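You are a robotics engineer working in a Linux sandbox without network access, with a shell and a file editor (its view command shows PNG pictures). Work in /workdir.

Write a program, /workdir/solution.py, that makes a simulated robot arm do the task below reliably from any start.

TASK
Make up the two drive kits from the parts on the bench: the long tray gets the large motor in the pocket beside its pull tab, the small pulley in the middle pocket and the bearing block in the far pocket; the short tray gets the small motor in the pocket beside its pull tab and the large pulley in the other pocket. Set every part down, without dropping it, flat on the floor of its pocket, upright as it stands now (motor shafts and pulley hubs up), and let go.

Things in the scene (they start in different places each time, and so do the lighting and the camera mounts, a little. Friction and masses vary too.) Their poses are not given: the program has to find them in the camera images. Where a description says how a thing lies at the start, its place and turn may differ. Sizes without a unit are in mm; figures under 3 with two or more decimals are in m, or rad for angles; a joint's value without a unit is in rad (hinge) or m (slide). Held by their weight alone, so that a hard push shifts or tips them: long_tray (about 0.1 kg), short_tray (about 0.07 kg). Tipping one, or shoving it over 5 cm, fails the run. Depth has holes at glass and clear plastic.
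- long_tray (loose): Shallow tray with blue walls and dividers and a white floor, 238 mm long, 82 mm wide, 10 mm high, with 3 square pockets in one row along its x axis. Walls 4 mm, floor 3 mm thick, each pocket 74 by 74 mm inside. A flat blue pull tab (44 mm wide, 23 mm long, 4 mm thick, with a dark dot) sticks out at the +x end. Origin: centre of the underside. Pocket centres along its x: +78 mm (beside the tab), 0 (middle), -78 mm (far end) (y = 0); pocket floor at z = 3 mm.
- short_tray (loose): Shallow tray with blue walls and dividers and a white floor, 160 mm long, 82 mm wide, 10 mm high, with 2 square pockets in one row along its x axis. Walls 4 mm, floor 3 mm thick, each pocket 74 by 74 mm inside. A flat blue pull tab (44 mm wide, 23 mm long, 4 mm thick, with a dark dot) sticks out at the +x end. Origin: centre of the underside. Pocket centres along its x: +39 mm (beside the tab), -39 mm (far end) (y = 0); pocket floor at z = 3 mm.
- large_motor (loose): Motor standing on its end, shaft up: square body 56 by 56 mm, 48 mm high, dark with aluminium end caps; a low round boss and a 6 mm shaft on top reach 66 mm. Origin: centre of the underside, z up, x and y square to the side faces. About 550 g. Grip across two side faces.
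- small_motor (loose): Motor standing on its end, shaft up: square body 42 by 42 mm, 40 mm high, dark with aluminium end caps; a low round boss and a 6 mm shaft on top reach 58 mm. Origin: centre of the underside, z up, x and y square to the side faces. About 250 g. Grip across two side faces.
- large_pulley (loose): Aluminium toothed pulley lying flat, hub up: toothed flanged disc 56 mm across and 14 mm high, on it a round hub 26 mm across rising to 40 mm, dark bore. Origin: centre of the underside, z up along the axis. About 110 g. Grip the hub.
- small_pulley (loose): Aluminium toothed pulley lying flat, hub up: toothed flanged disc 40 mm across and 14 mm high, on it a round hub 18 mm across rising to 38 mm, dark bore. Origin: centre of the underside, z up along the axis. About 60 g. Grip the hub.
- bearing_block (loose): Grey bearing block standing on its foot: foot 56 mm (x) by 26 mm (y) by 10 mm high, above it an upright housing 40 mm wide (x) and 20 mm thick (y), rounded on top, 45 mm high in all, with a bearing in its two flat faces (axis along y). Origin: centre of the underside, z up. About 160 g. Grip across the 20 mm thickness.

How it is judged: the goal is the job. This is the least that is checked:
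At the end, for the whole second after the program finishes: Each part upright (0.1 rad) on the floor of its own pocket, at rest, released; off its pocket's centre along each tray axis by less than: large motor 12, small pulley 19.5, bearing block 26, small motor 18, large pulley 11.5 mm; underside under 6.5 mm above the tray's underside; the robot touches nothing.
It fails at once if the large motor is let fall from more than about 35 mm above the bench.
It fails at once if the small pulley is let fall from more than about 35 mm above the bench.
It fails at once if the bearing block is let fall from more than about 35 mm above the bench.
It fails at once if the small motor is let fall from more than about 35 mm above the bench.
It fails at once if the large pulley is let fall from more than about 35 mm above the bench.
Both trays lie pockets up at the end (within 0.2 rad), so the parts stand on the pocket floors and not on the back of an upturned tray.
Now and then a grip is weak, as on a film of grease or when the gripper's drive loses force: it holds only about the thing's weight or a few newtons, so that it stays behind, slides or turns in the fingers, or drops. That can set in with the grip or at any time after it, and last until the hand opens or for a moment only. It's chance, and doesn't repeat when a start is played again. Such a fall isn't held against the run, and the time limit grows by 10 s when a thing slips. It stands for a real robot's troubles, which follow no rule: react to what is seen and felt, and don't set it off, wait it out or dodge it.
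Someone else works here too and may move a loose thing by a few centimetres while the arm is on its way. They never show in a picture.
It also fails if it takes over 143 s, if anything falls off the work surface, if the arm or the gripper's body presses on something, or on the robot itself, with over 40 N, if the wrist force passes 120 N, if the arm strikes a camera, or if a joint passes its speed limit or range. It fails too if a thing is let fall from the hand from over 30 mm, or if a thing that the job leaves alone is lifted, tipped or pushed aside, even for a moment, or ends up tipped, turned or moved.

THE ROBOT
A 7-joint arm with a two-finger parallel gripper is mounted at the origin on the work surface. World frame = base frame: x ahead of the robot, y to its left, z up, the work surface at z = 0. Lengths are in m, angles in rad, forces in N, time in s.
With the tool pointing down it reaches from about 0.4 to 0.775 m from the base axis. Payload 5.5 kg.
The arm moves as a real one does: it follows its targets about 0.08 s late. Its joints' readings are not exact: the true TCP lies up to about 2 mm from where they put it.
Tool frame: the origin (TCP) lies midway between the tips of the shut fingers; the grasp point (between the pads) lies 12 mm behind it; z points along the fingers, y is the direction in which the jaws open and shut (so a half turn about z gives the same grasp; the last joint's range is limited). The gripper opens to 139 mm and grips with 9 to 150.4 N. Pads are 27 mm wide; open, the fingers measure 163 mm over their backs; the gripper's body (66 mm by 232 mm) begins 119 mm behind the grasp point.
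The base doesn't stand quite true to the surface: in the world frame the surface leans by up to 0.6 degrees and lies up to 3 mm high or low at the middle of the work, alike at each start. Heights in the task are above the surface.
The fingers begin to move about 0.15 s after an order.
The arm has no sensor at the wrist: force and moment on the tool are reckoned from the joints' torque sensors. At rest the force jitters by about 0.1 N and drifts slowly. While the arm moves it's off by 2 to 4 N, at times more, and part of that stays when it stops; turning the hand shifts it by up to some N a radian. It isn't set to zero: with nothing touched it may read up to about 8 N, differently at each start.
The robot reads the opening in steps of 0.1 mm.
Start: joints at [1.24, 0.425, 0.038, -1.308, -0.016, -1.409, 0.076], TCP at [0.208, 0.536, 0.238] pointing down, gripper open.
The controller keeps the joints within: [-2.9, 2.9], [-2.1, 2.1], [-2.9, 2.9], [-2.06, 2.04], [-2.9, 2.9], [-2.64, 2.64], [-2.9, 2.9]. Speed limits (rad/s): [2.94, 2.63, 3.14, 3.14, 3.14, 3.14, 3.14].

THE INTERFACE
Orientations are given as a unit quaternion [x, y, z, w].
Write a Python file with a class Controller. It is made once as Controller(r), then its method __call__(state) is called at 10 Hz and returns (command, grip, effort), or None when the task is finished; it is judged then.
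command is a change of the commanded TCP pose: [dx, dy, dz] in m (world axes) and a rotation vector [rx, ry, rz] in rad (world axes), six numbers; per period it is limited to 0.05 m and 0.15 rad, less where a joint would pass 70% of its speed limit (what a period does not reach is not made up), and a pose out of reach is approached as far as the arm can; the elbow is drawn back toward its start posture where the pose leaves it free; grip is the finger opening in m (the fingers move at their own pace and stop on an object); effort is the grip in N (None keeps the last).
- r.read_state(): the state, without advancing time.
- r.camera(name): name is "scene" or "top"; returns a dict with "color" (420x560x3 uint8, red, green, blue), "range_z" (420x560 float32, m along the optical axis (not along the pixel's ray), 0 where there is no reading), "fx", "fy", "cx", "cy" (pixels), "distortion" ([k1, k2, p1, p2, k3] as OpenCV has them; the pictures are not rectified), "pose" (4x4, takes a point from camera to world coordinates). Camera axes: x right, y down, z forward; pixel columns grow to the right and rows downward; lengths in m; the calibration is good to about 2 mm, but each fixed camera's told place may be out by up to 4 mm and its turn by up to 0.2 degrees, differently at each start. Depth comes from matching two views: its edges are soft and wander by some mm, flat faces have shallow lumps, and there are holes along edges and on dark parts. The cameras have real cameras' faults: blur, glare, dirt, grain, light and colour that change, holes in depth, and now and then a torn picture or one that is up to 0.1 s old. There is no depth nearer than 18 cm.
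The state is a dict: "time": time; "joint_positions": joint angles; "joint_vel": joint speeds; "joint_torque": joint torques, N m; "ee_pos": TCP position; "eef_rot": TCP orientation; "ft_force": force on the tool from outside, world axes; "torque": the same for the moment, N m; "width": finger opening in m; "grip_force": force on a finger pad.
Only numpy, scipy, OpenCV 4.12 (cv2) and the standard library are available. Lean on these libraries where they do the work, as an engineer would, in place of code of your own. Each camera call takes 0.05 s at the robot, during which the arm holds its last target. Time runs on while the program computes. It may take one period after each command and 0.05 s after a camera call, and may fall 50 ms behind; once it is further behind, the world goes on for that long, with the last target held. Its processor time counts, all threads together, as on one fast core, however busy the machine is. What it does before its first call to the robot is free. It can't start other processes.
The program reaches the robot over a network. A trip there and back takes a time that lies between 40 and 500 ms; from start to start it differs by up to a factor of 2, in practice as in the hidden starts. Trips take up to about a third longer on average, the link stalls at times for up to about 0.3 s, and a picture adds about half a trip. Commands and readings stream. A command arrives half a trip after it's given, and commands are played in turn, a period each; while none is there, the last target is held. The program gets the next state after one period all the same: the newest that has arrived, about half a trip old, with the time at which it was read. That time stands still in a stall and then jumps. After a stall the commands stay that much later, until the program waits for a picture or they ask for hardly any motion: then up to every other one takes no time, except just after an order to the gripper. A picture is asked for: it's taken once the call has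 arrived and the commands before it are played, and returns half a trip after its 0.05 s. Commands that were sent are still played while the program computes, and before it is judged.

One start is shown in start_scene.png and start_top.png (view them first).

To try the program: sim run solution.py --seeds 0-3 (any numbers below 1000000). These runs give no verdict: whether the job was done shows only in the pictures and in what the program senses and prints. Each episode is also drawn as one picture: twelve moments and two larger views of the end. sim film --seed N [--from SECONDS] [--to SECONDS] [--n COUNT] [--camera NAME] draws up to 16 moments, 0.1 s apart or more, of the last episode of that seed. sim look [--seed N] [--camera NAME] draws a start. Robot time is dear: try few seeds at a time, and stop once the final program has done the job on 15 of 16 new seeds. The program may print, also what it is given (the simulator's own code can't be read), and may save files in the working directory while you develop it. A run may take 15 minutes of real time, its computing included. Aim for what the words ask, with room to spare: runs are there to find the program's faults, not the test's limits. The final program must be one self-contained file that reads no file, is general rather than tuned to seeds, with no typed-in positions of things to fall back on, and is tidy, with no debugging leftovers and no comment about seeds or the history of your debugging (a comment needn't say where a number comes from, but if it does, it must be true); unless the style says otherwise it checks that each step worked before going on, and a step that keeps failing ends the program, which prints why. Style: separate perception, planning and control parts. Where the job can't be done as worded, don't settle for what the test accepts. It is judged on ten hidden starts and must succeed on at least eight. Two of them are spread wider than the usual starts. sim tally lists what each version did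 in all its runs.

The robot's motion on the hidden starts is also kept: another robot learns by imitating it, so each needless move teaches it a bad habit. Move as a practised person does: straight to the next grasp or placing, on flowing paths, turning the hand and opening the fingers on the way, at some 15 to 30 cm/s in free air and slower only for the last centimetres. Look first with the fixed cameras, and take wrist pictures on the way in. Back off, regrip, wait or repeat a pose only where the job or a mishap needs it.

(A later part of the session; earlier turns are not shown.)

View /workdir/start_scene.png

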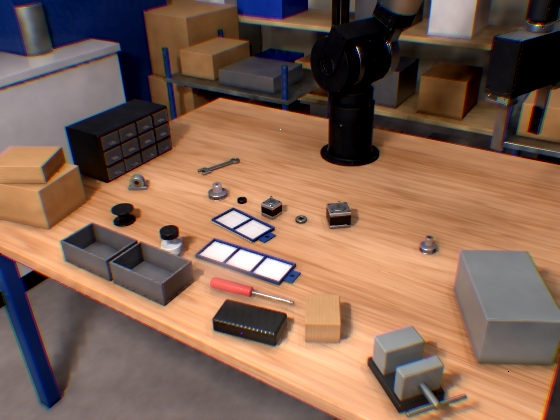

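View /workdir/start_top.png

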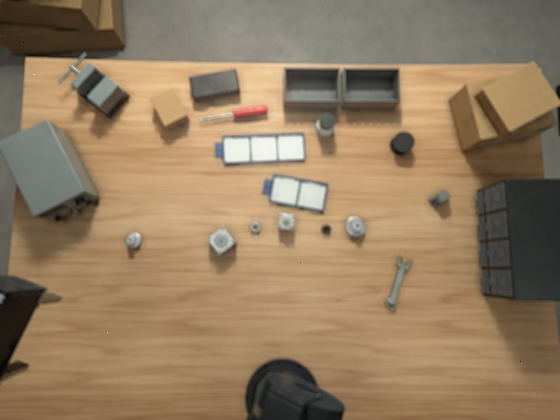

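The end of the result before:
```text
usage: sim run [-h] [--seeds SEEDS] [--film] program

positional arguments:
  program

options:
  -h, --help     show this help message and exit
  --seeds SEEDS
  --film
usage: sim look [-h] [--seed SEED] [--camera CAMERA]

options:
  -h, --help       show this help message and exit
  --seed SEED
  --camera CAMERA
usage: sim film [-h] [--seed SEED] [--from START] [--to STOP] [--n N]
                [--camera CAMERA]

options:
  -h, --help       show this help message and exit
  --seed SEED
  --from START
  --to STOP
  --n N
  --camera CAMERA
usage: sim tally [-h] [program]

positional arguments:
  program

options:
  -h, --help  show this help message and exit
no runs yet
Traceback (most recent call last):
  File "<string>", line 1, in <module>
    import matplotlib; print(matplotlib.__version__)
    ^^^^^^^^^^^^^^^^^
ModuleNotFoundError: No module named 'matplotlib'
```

```bash
cd /workdir; mkdir -p data; cat > capture.py <<'E'
import numpy as np, pickle, time, os
class Controller:
    def __init__(s, r):
        s.r=r
    def __call__(s, st):
        out={'state':st,'top':[],'scene':[],'t':[]}
        for i in range(3):
            for n in('top','scene'):
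                out[n].append(s.r.camera(n)); out['t'].append(s.r.read_state()['time'])
        name='data/cap_%d.pkl'%int(time.time()*1000)
        pickle.dump(out,open(name,'wb'))
        print(name,out['t'])
        print(st)
        for n in('top','scene'):
            print({k:v for k,v in out[n][0].items() if k not in('color','range_z')})
        return None
E
time sim run capture.py --seeds 0-3; ls data pics
```

```text
seed 0: ran (2.01 s)
  peaks (forces smoothed over 0.04 s; joint_speed as a share of its limit): {'wrist_N': 0.04, 'joint_speed': 0.0}
  printed:
    data/cap_1799214513262.pkl [0.0917, 0.2167, 0.3333, 0.45, 0.5667, 0.6833]
    {'time': 0.0, 'joint_positions': array([ 1.23959935,  0.42538911,  0.03767872, -1.30898406, -0.01553037,
           -1.40881898,  0.07640782]), 'joint_vel': array([-0.00132001, -0.00051966, -0.00120805,  0.00028104,  0.00055868,
            0.00193401,  0.00020279]), 'joint_torque': array([  0.42718024, -64.04532477,  -2.83643789,  26.28447091,
            -1.48517249,  -1.06150343,  -0.165617  ]), 'ee_pos': array([0.20811613, 0.53558121, 0.23787482]), 'eef_rot': array([ 8.25324118e-01,  5.64658886e-01, -5.81421822e-04,  3.24242564e-04]), 'ft_force': array([ 2.21513262,  2.77647015, -4.55611228]), 'torque': array([ 0.34095132, -0.55330293, -0.1723548 ]), 'grip_force': 0.0, 'width': 0.138719}
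    {'fx': 437.675, 'fy': 437.675, 'cx': 276.96250000000003, 'cy': 208.625, 'distortion': array([0.069, 0.   , 0.   , 0.   , 0.   ]), 'pose': array([[-0.00586664, -0.98993793,  0.14138064,  0.3271722 ],
           [-0.99994213,  0.0045325 , -0.00975665,  0.03678795],
           [ 0.00901767, -0.14142969, -0.98990723,  1.23710764],
           [ 0.        ,  0.        ,  0.        ,  1.        ]])}
    {'fx': 539.5833333333334, 'fy': 539.5833333333334, 'cx': 279.5, 'cy': 209.5, 'distortion': array([0., 0., 0., 0., 0.]), 'pose': array([[-0.54587364,  0.44361134, -0.710796  ,  1.51364491],
           [ 0.83785779,  0.29309797, -0.46053002,  0.70783317],
           [ 0.00403652, -0.84693716, -0.53167768,  0.79590762],
           [ 0.        ,  0.        ,  0.        ,  1.        ]])}
seed 1: ran (1.97 s)
  peaks (forces smoothed over 0.04 s; joint_speed as a share of its limit): {'wrist_N': 0.04, 'joint_speed': 0.0}
  printed:
    data/cap_1799214512397.pkl [0.0917, 0.2083, 0.3167, 0.425, 0.5417, 0.65]
    {'time': 0.0, 'joint_positions': array([ 1.23960442,  0.42539376,  0.03767164, -1.30898911, -0.01552894,
           -1.40880556,  0.07639779]), 'joint_vel': array([-1.12295184e-03, -1.91901089e-05,  1.36300509e-03,  1.44684564e-03,
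            7.27840229e-04,  9.11106825e-04,  5.88868297e-04]), 'joint_torque': array([  0.61333889, -61.60213917,  -2.04920738,  27.39713364,
            -1.82805137,   0.89146627,  -0.18603383]), 'ee_pos': array([0.20811711, 0.53558333, 0.23787051]), 'eef_rot': array([ 8.25321719e-01,  5.64662394e-01, -5.79600692e-04,  3.23621934e-04]), 'ft_force': array([ 0.00429507, -3.70283328, -1.20334557]), 'torque': array([-0.17196951,  0.05669024, -0.18932535]), 'grip_force': 0.0, 'width': 0.138719}
    {'fx': 437.675, 'fy': 437.675, 'cx': 276.96250000000003, 'cy': 208.625, 'distortion': array([0.069, 0.   , 0.   , 0.   , 0.   ]), 'pose': array([[-0.02001989, -0.9885761 ,  0.14938706,  0.31227429],
           [-0.99978949,  0.0191235 , -0.00743464,  0.04676888],
           [ 0.0044929 , -0.14950446, -0.98875084,  1.25977253],
           [ 0.        ,  0.        ,  0.        ,  1.        ]])}
    {'fx': 539.5833333333334, 'fy': 539.5833333333334, 'cx': 279.5, 'cy': 209.5, 'distortion': array([0., 0., 0., 0., 0.]), 'pose': array([[-0.52758972,  0.44097966, -0.72607577,  1.51535701],
           [ 0.84949033,  0.27780259, -0.4485442 ,  0.68557286],
           [ 0.00390685, -0.85344166, -0.52117375,  0.75959722],
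           [ 0.        ,  0.        ,  0.        ,  1.        ]])}
seed 2: ran (1.99 s)
  peaks (forces smoothed over 0.04 s; joint_speed as a share of its limit): {'wrist_N': 0.04, 'joint_speed': 0.0}
  printed:
    data/cap_1799214512286.pkl [0.1, 0.2167, 0.3333, 0.4417, 0.5583, 0.675]
    {'time': 0.0, 'joint_positions': array([ 1.23961125,  0.42539393,  0.03767491, -1.30898453, -0.01553446,
           -1.40880149,  0.07640117]), 'joint_vel': array([ 0.00086764,  0.00051849,  0.0007156 , -0.0007014 ,  0.00056148,
            0.0002235 ,  0.0001723 ]), 'joint_torque': array([-2.91394686e-01, -6.35834652e+01, -3.33901706e+00,  2.75267683e+01,
           -2.45831437e+00,  6.96191956e-02, -4.36455444e-02]), 'ee_pos': array([0.20811543, 0.53558898, 0.2378723 ]), 'eef_rot': array([ 8.25319677e-01,  5.64665384e-01, -5.74990174e-04,  3.22559174e-04]), 'ft_force': array([-0.17886054, -0.54283686, -4.19094724]), 'torque': array([ 0.1686262 ,  0.28120579, -0.04481833]), 'grip_force': 0.0, 'width': 0.138719}
    {'fx': 437.675, 'fy': 437.675, 'cx': 276.96250000000003, 'cy': 208.625, 'distortion': array([0.069, 0.   , 0.   , 0.   , 0.   ]), 'pose': array([[ 0.01496903, -0.9893781 ,  0.14459223,  0.32196811],
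           [-0.99933634, -0.01960631, -0.03069984,  0.06470215],
           [ 0.03320867, -0.14403672, -0.98901497,  1.26266068],
           [ 0.        ,  0.        ,  0.        ,  1.        ]])}
    {'fx': 539.5833333333334, 'fy': 539.5833333333334, 'cx': 279.5, 'cy': 209.5, 'distortion': array([0., 0., 0., 0., 0.]), 'pose': array([[-0.54098779,  0.45231359, -0.70904487,  1.53352094],
           [ 0.84066369,  0.26592604, -0.47177103,  0.71228978],
           [-0.02483495, -0.85129064, -0.52410635,  0.78350909],
           [ 0.        ,  0.        ,  0.        ,  1.        ]])}
seed 3: ran (2.05 s)
  peaks (forces smoothed over 0.04 s; joint_speed as a share of its limit): {'wrist_N': 0.04, 'joint_speed': 0.0}
  printed:
    data/cap_1799214512277.pkl [0.1, 0.225, 0.35, 0.475, 0.6, 0.725]
    {'time': 0.0, 'joint_positions': array([ 1.23960633,  0.42539302,  0.03766984, -1.30898511, -0.01552211,
           -1.40880824,  0.07640277]), 'joint_vel': array([ 1.64212660e-04,  7.84450506e-04, -3.57929288e-04, -3.87640444e-04,
           -9.14018259e-05, -9.31749497e-04, -3.43325644e-06]), 'joint_torque': array([ 4.23259179e-01, -6.05393151e+01, -2.48397919e+00,  2.48798031e+01,
           -1.43643419e+00, -2.97757865e-01, -3.41370626e-02]), 'ee_pos': array([0.20811436, 0.53558488, 0.23787214]), 'eef_rot': array([ 8.25323381e-01,  5.64659966e-01, -5.80669789e-04,  3.20663018e-04]), 'ft_force': array([1.63154694, 0.69463205, 1.5219499 ]), 'torque': array([ 0.09507408, -0.14128328, -0.04315362]), 'grip_force': 0.0, 'width': 0.138719}
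    {'fx': 437.675, 'fy': 437.675, 'cx': 276.96250000000003, 'cy': 208.625, 'distortion': array([0.069, 0.   , 0.   , 0.   , 0.   ]), 'pose': array([[ 2.31628346e-02, -9.92875628e-01,  1.16882295e-01,
             3.35238588e-01],
           [-9.99731540e-01, -2.29367056e-02,  3.27954150e-03,
             4.77891514e-02],
           [-5.75282029e-04, -1.16926880e-01, -9.93140360e-01,
             1.26403613e+00],
           [ 0.00000000e+00,  0.00000000e+00,  0.00000000e+00,
             1.00000000e+00]])}
    {'fx': 539.5833333333334, 'fy': 539.5833333333334, 'cx': 279.5, 'cy': 209.5, 'distortion': array([0., 0., 0., 0., 0.]), 'pose': array([[-0.5398082 ,  0.44820675, -0.7125432 ,  1.53210108],
           [ 0.8417353 ,  0.27792563, -0.46285962,  0.69640595],
           [-0.00942279, -0.84962818, -0.52729798,  0.78476222],
           [ 0.        ,  0.        ,  0.        ,  1.        ]])}
4 run
data:
cap_1799214512277.pkl
cap_1799214512286.pkl
cap_1799214512397.pkl
cap_1799214513262.pkl

pics:

real	0m8.157s
user	0m0.022s
sys	0m0.007s
```

```bash
cd /workdir; sed -i '/print(st)/d;/for n in(.top.,.scene.):$/{N;/print/d}' capture.py; cat capture.py; cat > rename.sh <<'E'
#!/bin/bash
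# usage: rename.sh a-b
sim run capture.py --seeds $1 | awk '/^seed/{s=$2; sub(":","",s)} /data\/cap_/{print "mv",$1,"data/s" s ".pkl"}' | bash
E
chmod +x rename.sh
mv data/cap_1799214513262.pkl data/s0.pkl; mv data/cap_1799214512397.pkl data/s1.pkl; mv data/cap_1799214512286.pkl data/s2.pkl; mv data/cap_1799214512277.pkl data/s3.pkl
sed -i "s/int(time.time()\*1000)/int(time.time()*1e6)/" capture.py
./rename.sh 4-15; ls data
cat > v1.py <<'E'
import pickle,cv2,numpy as np
ims=[]
for s in range(16):
    d=pickle.load(open(f'data/s{s}.pkl','rb'))
    ims.append(d['top'][0]['color'][:,:,::-1])
for k in range(2):
  cv2.imwrite(f'pics/m{k}.png',np.vstack([np.hstack([i[20:380] for i in ims[k*8+r*3:k*8+r*3+3]]) for r in range(3) if len(ims[k*8+r*3:k*8+r*3+3])==3]))
E
python3 v1.py
```

View /workdir/pics/m0.png

View /workdir/pics/m1.png

```text
import numpy as np, pickle, time, os
class Controller:
    def __init__(s, r):
        s.r=r
    def __call__(s, st):
        out={'state':st,'top':[],'scene':[],'t':[]}
        for i in range(3):
            for n in('top','scene'):
                out[n].append(s.r.camera(n)); out['t'].append(s.r.read_state()['time'])
        name='data/cap_%d.pkl'%int(time.time()*1000)
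        pickle.dump(out,open(name,'wb'))
        print(name,out['t'])
        return None
s0.pkl
s1.pkl
s10.pkl
s11.pkl
s12.pkl
s13.pkl
s14.pkl
s15.pkl
s2.pkl
s3.pkl
s4.pkl
s5.pkl
s6.pkl
s7.pkl
s8.pkl
s9.pkl
```

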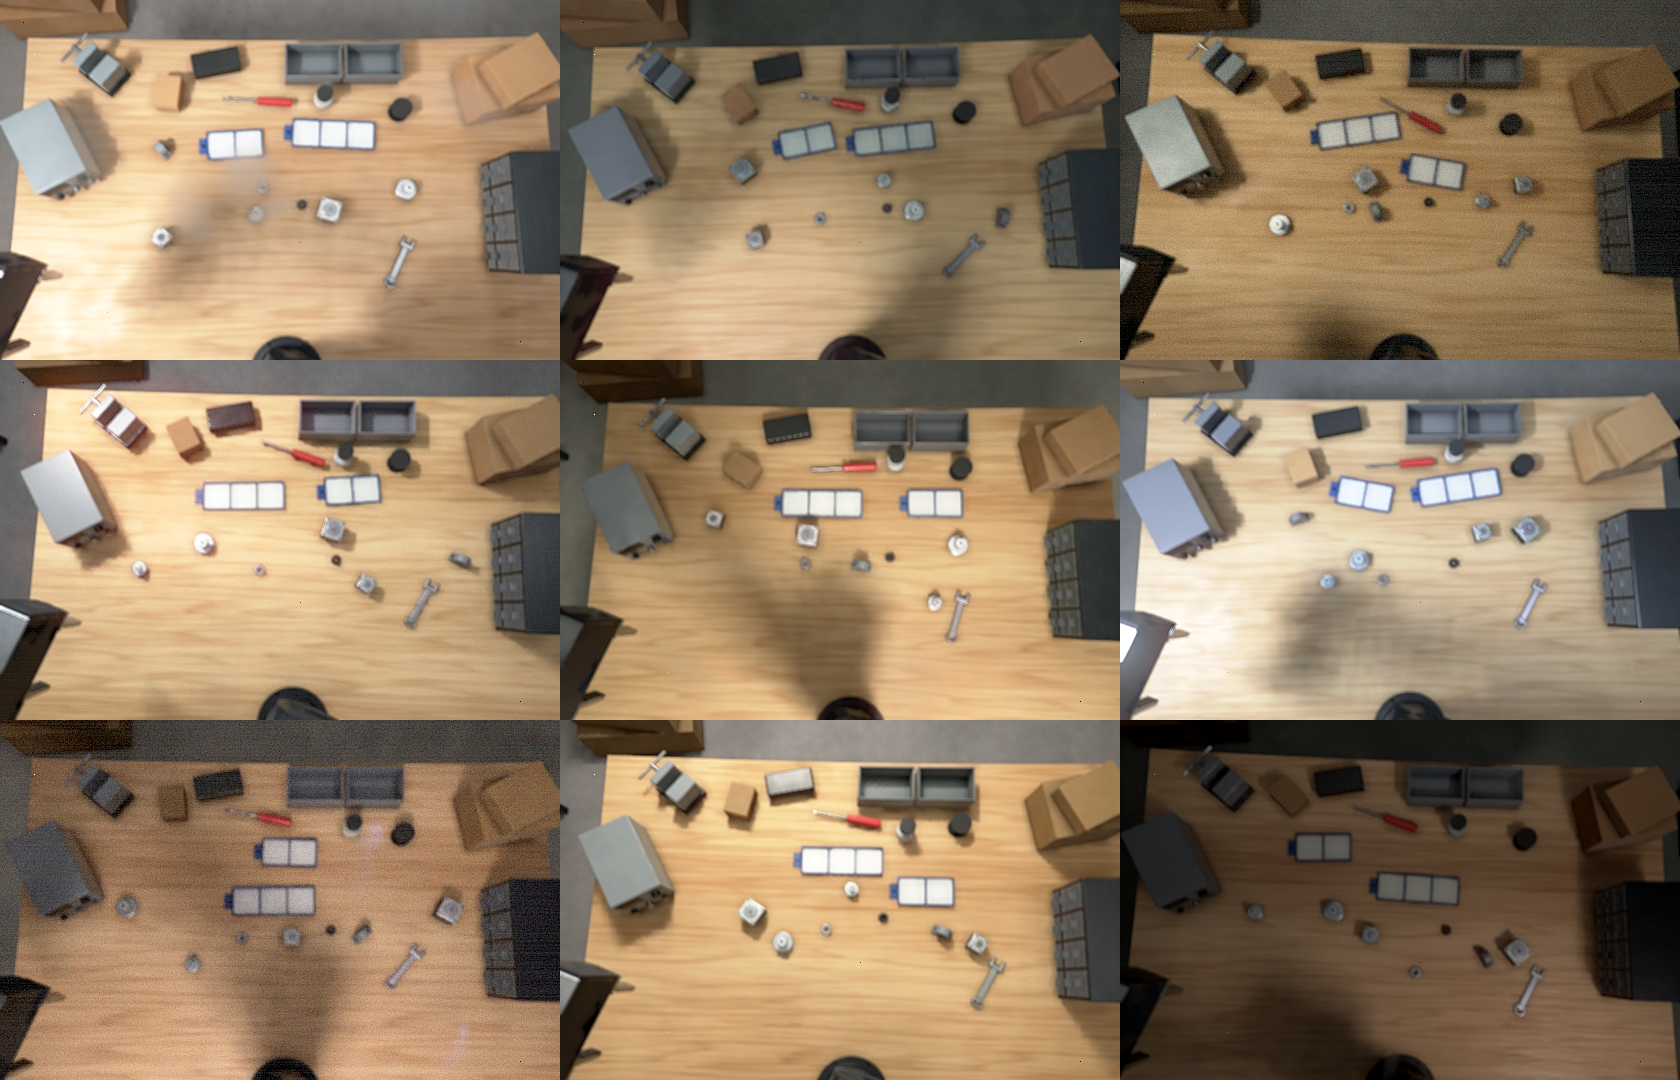

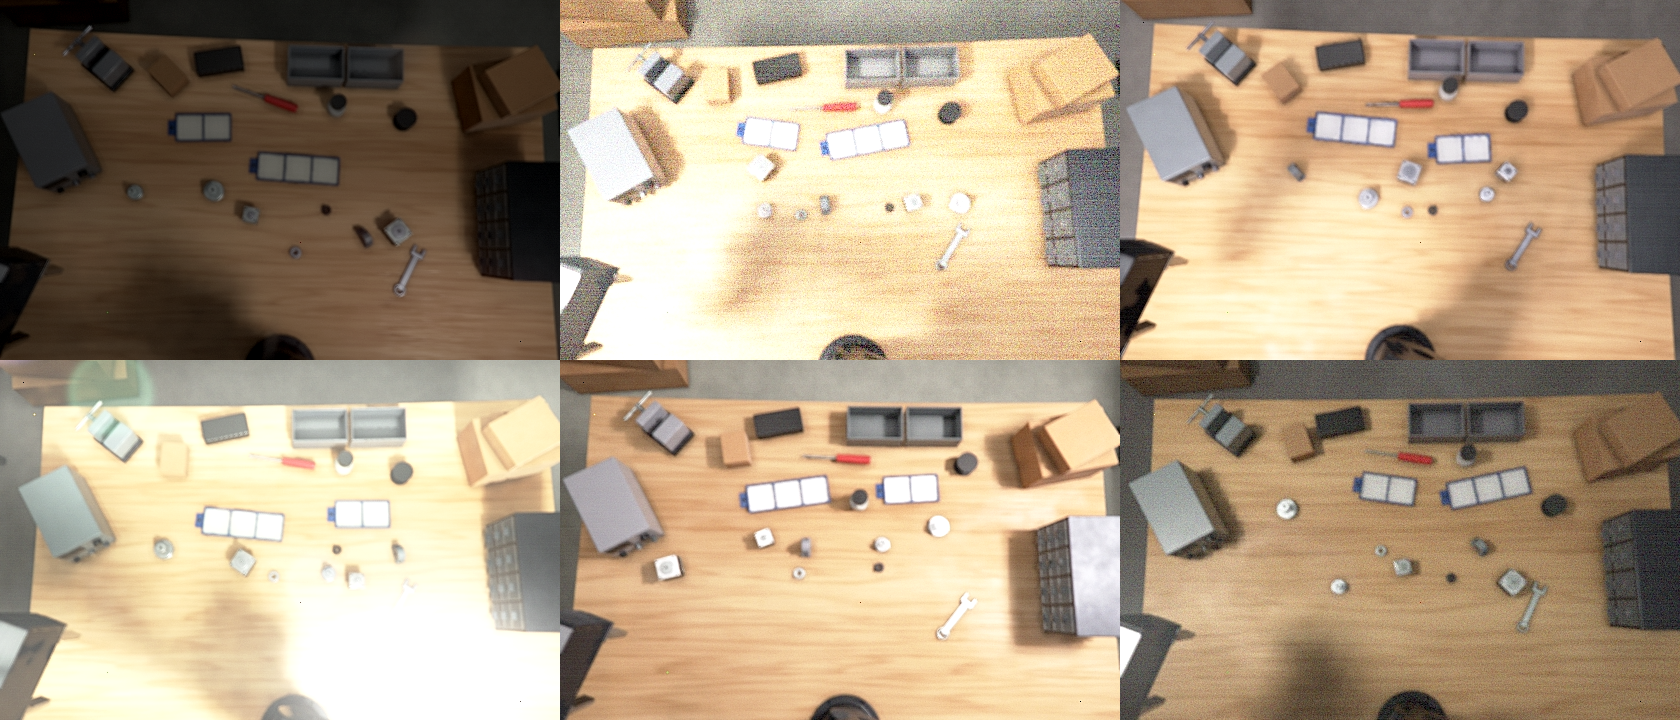

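```bash
cd /workdir; cat > lib0.py <<'E'
import pickle,cv2,numpy as np
def load(s): return pickle.load(open(f'data/s{s}.pkl','rb'))
def cloud(f):
    K=np.array([[f['fx'],0,f['cx']],[0,f['fy'],f['cy']],[0,0,1]])
    u,v=np.meshgrid(np.arange(560),np.arange(420))
    n=cv2.undistortPoints(np.stack([u,v],-1).reshape(-1,1,2).astype(float),K,f['distortion']).reshape(420,560,2)
    z=f['range_z'];P=np.dstack([n[...,0]*z,n[...,1]*z,z])
    return P@f['pose'][:3,:3].T+f['pose'][:3,3], z>0
def hcol(h,ok,lo=-.01,hi=.07):
    im=cv2.applyColorMap(np.clip((h-lo)/(hi-lo)*255,0,255).astype(np.uint8),cv2.COLORMAP_TURBO);im[~ok]=0;return im
E
cat > v2.py <<'E'
from lib0 import *
import sys
s=int(sys.argv[1]);d=load(s);rows=[]
for n,(a,b,c,e) in(('top',(100,280,110,470)),('scene',(140,320,100,460))):
    f=d[n][0];P,ok=cloud(f);P2,ok2=cloud(d[n][1])
    r=[f['color'][:,:,::-1],hcol(P[...,2],ok)]
    rows.append(np.hstack([cv2.resize(x[a:b,c:e],None,fx=2.6,fy=2.6,interpolation=cv2.INTER_NEAREST) for x in r]))
    m=ok&ok2&(abs(P[...,2])<.01)&(P[...,0]>.3)&(P[...,0]<.8)&(abs(P[...,1])<.4)
    print(n,np.std(P[m,2]),np.std((P-P2)[m,2])/1.414,np.mean(P[m,2]))
    A=np.c_[P[m,:2],np.ones(m.sum())];co=np.linalg.lstsq(A,P[m,2],rcond=None)[0];print(co,np.std(A@co-P[m,2]))
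cv2.imwrite(f'pics/d{s}.png',np.vstack(rows))
E
python3 v2.py 0; python3 v2.py 11;python3 v2.py 9
```

View /workdir/pics/d0.png

View /workdir/pics/d11.png

View /workdir/pics/d9.png

```text
top 0.003612239204361631 0.002715490167495614 -0.00166688328475199
[-0.00136599 -0.00518183 -0.00094653] 0.003408864652675054
scene 0.0033950533032666135 0.0025107080258415376 0.003431400772497018
[-0.00489205 -0.00336642  0.00642156] 0.0032393644175893587
top 0.002957797722519517 0.0027038816204570664 0.005596154034487316
[-0.00530577 -0.00524503  0.00874196] 0.0026372602399527194
scene 0.004083923556313472 0.002392385784666532 0.0013265243990278
[-0.00341041 -0.00940429  0.00396097] 0.003509429329358994
top 0.0037156659102987747 0.002806213260448719 -0.0004442796189075127
[-0.00245131 -0.00671563  0.00088893] 0.003361179774927043
scene 0.0037097868843905418 0.0025135695788970646 -0.004568817737138428
[-0.00011831 -0.0031903  -0.00431113] 0.0036432881147085406
```

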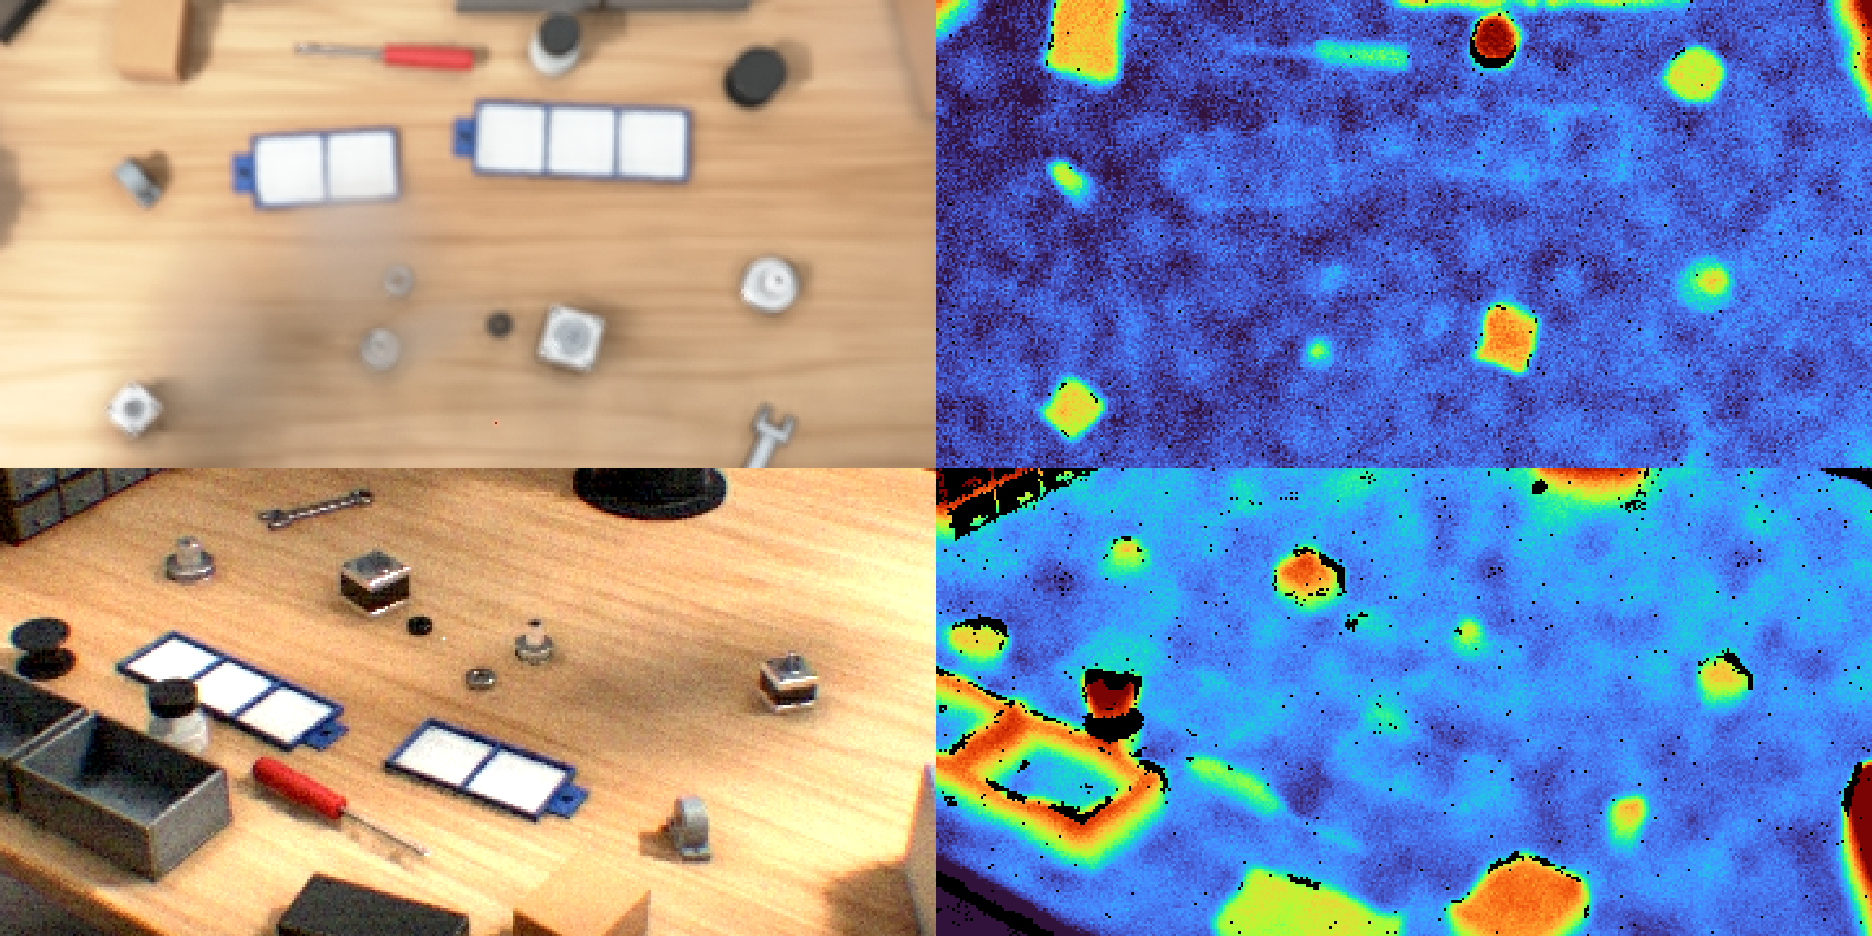

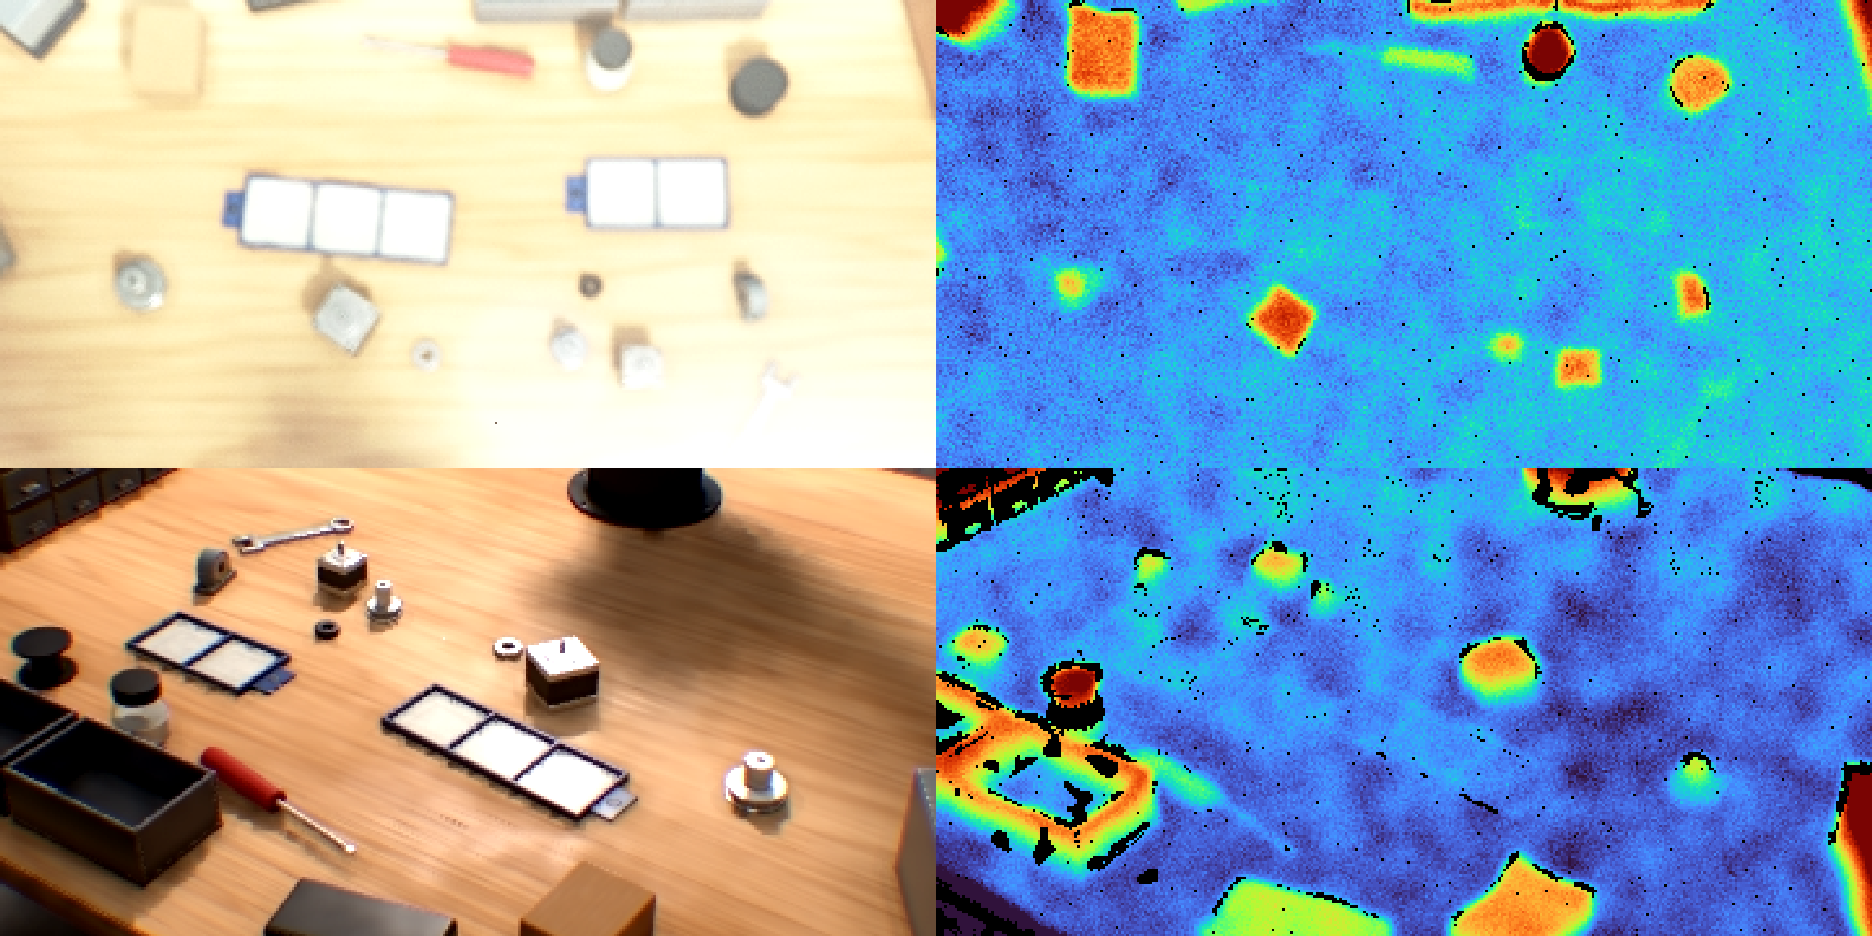

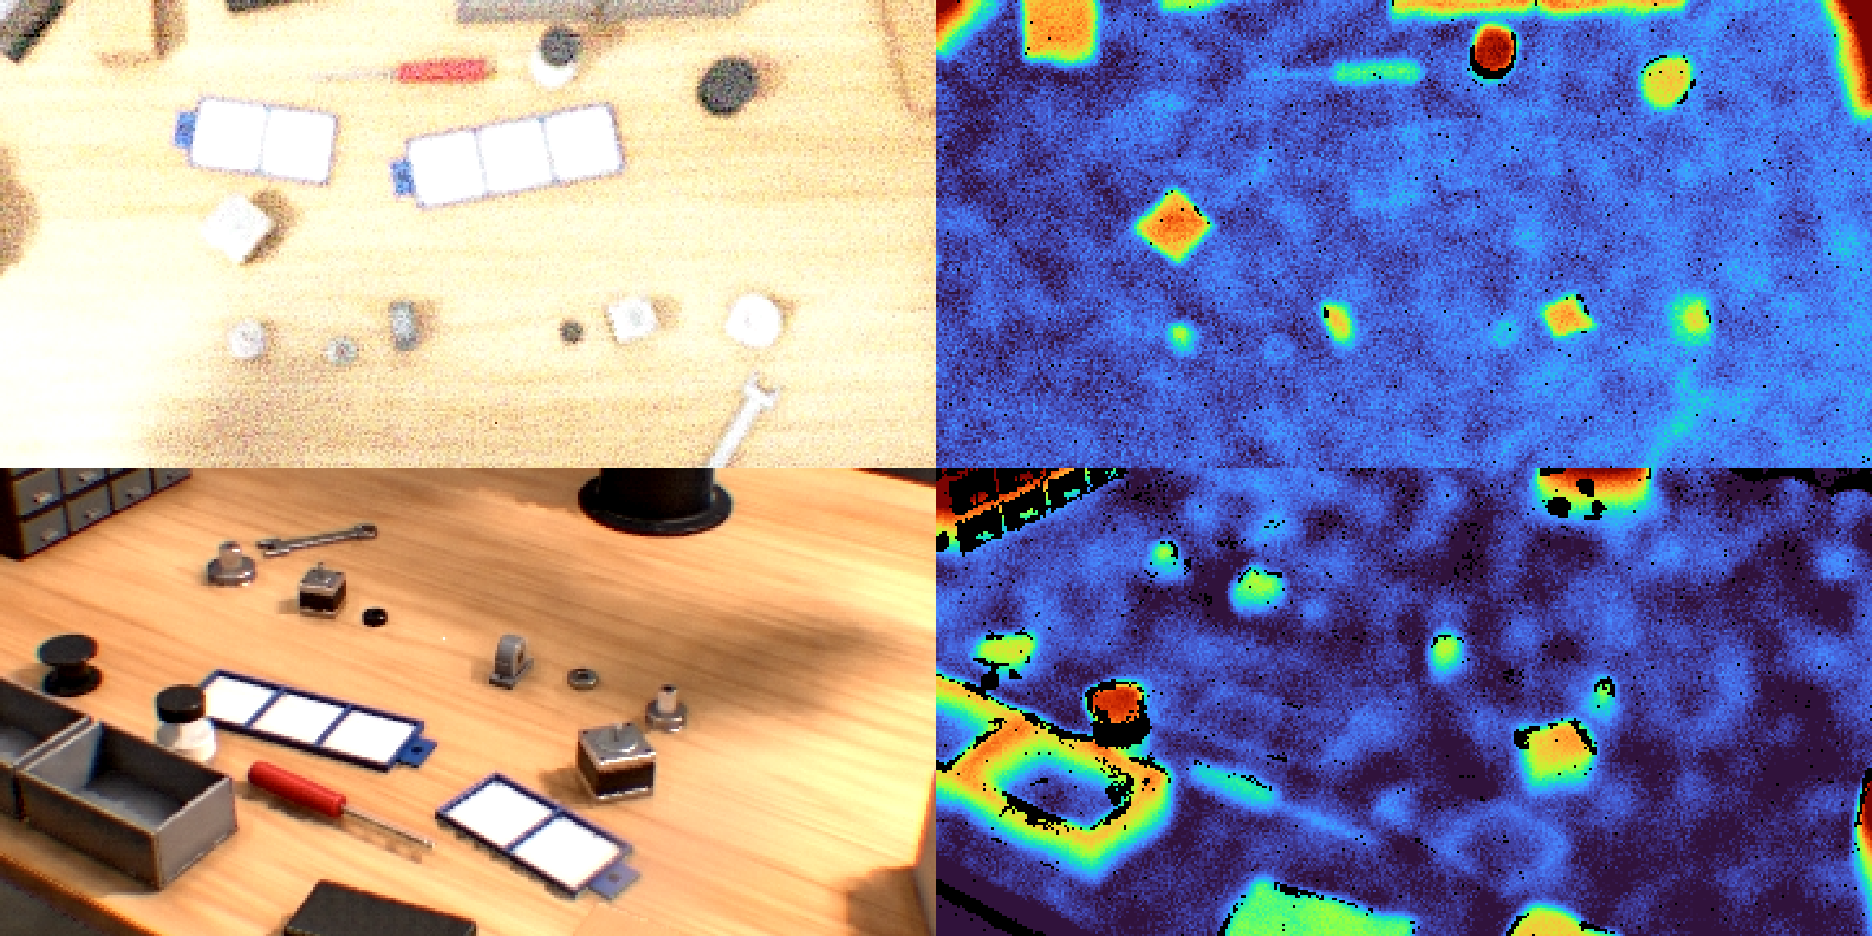

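```bash
cd /workdir; sim look --seed 1 --camera foo; sim look --seed 1; ls pics; cat > v3.py <<'E'
from lib0 import *
R={'top':[],'scene':[]}
for s in range(16):
    d=load(s)
    for n in R:
        Ps=[cloud(f) for f in d[n]]
        P,ok=Ps[0]
        m=ok&(abs(P[...,2])<.02)&(P[...,0]>.2)&(P[...,0]<.8)&(abs(P[...,1])<.45)
        Q=P[m];A=np.c_[Q[:,0]-.55,Q[:,1],np.ones(len(Q))];k=np.ones(len(Q),bool)
        for i in range(4):
            co=np.linalg.lstsq(A[k],Q[k,2],rcond=None)[0];k=abs(A@co-Q[:,2])<.006
        R[n].append(co*1000)
for n in R:
    print(n);print(np.round(R[n],1).T);print(np.mean(R[n],0),np.std(R[n],0))
d=load(0)
rows=[]
for n,(a,b,c,e) in(('top',(150,280,130,430)),('scene',(150,290,150,450))):
    for f in d[n]:
        P,ok=cloud(f);rows.append(np.hstack([cv2.resize(x[a:b,c:e],None,fx=2,fy=2,interpolation=cv2.INTER_NEAREST) for x in (f['color'][:,:,::-1],hcol(P[...,2],ok))]))
cv2.imwrite('pics/t.png',np.vstack(rows))
E
python3 v3.py
```

View /workdir/pics/t.png

```text
picture: /workdir/pics/look_2.png
d0.png
d11.png
d9.png
look_2.png
m0.png
m1.png
top
[[ -3.5  -6.8  -1.2  -4.5  -6.3  -4.   -3.8  -1.2  -4.7  -3.6  -6.4  -7.2
   -3.6  -2.3  -5.8  -7. ]
 [ -5.9  -4.1  -7.5  -8.8  -7.6  -6.6 -10.4  -8.2  -7.   -7.2  -4.9  -8.1
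   -4.6  -8.6  -8.   -5.7]
 [ -2.    0.3  -0.2   8.2  -0.7   1.6   2.1  -4.9  -4.9  -0.7  -6.3   7.1
    1.9  -0.    1.9   2.3]]
[-4.48335252 -7.08036351  0.34970128] [1.88411471 1.65634962 3.7608784 ]
scene
[[ -6.1  -3.6  -6.2  -1.9  -5.8  -4.3  -2.1  -6.7  -2.1  -1.9   0.4  -5.8
    0.8  -1.1  -4.5  -1. ]
 [ -4.8  -6.8  -3.1 -11.   -6.6 -10.   -8.9  -8.2 -11.1  -5.3  -6.5  -9.8
   -9.9  -9.6  -4.2  -5.4]
 [  4.2  -5.3  -2.   -1.3  -0.2  -1.3  -0.6   1.6  -4.3  -5.6   0.3   2.3
   -4.6  -1.1  -2.3  -3.5]]
[-3.23615347 -7.58111448 -1.47980579] [2.37175469 2.48478204 2.68968282]
refused: cameras: scene, top
```

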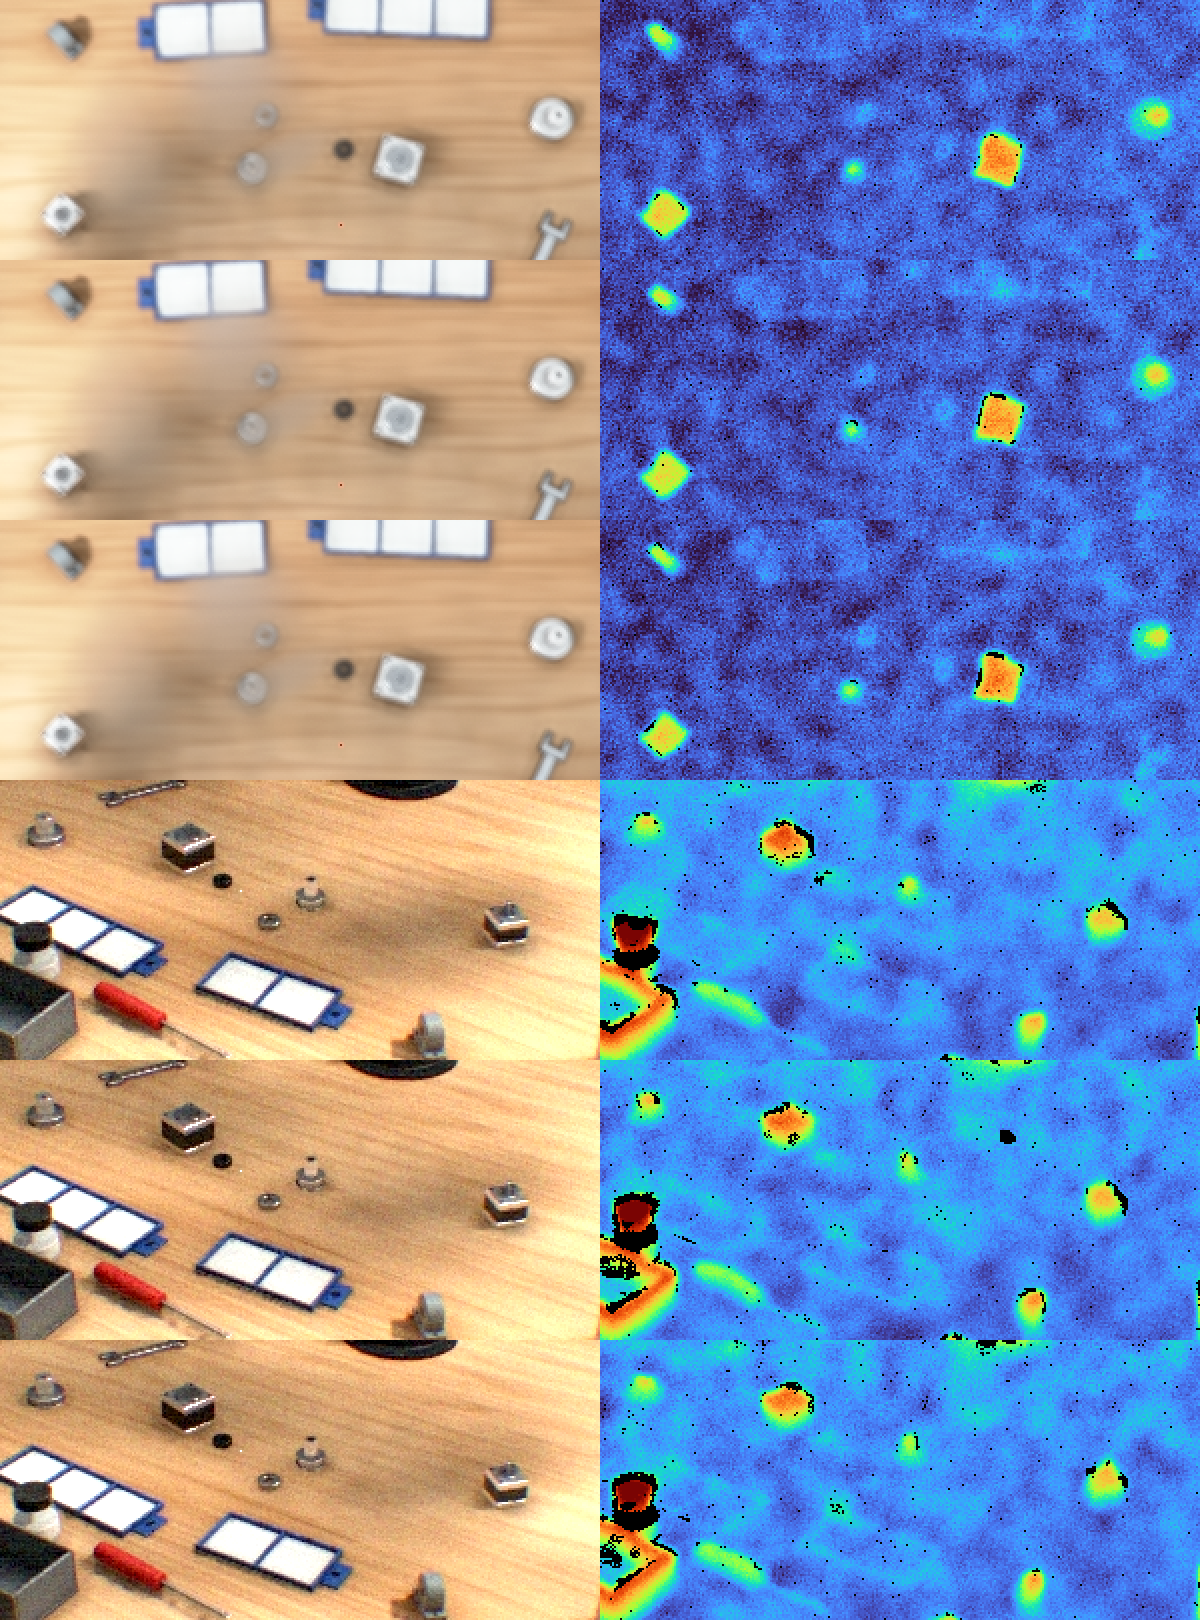

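```bash
cd /workdir; cat > v4.py <<'E'
from lib0 import *
from scipy import ndimage as ni
def proj(f,p):
    q=(np.array(p)-f['pose'][:3,3])@f['pose'][:3,:3];x=q[:2]/q[2];x=x*(1+f['distortion'][0]*(x@x));return x*f['fx']+[f['cx'],f['cy']]
rows=[]
for s in (7,11,3,12):
    d=load(s);P,ok=cloud(d['top'][0]);h=cv2.medianBlur(np.where(ok,P[...,2],0).astype('f4'),3)
    h=h-np.median(h[150:260,150:450])
    l,n=ni.label((h>.018)&(abs(P[...,1])<.5)&(P[...,0]>.3)&(P[...,0]<.78));r=[[],[]]
    for i in range(1,n+1):
        m=l==i
        if not 12<m.sum()<700 or len(r[0])>=6:continue
        p=np.median(P[m],0);p[2]=.025;print(s,p.round(3),m.sum())
        for k,c in enumerate(('top','scene')):
            im=np.mean([f['color'] for f in d[c]],0).astype('f4')
            x=cv2.getRectSubPix(im,(42,42),tuple(proj(d[c][0],p)))
            r[k].append(cv2.resize(x,None,fx=6,fy=6,interpolation=cv2.INTER_CUBIC))
    for k in r:
        while len(k)<6:k.append(k[0]*0)
        rows.append(np.hstack(k))
cv2.imwrite('pics/t.png',np.vstack(rows)[:,:,::-1].clip(0,255).astype('u1'))
E
python3 v4.py
```

View /workdir/pics/t.png

```text
7 [0.768 0.34  0.025] 219
7 [ 0.76  -0.018  0.025] 136
7 [ 0.753 -0.296  0.025] 314
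7 [ 0.732 -0.141  0.025] 272
7 [0.559 0.008 0.025] 42
7 [0.479 0.284 0.025] 406
11 [0.319 0.039 0.025] 13
11 [ 0.762 -0.497  0.025] 302
11 [0.776 0.495 0.025] 27
11 [ 0.748 -0.148  0.025] 239
11 [0.744 0.343 0.025] 624
11 [ 0.754 -0.016  0.025] 120
3 [ 0.773 -0.498  0.025] 39
3 [0.766 0.321 0.025] 282
3 [ 0.752 -0.13   0.025] 210
3 [ 0.776 -0.497  0.025] 24
3 [ 0.744 -0.292  0.025] 348
3 [0.76  0.002 0.025] 14
12 [ 0.77  -0.497  0.025] 144
12 [0.756 0.317 0.025] 463
12 [ 0.751 -0.345  0.025] 320
12 [ 0.766 -0.024  0.025] 150
12 [ 0.639 -0.032  0.025] 244
12 [ 0.565 -0.265  0.025] 147
```

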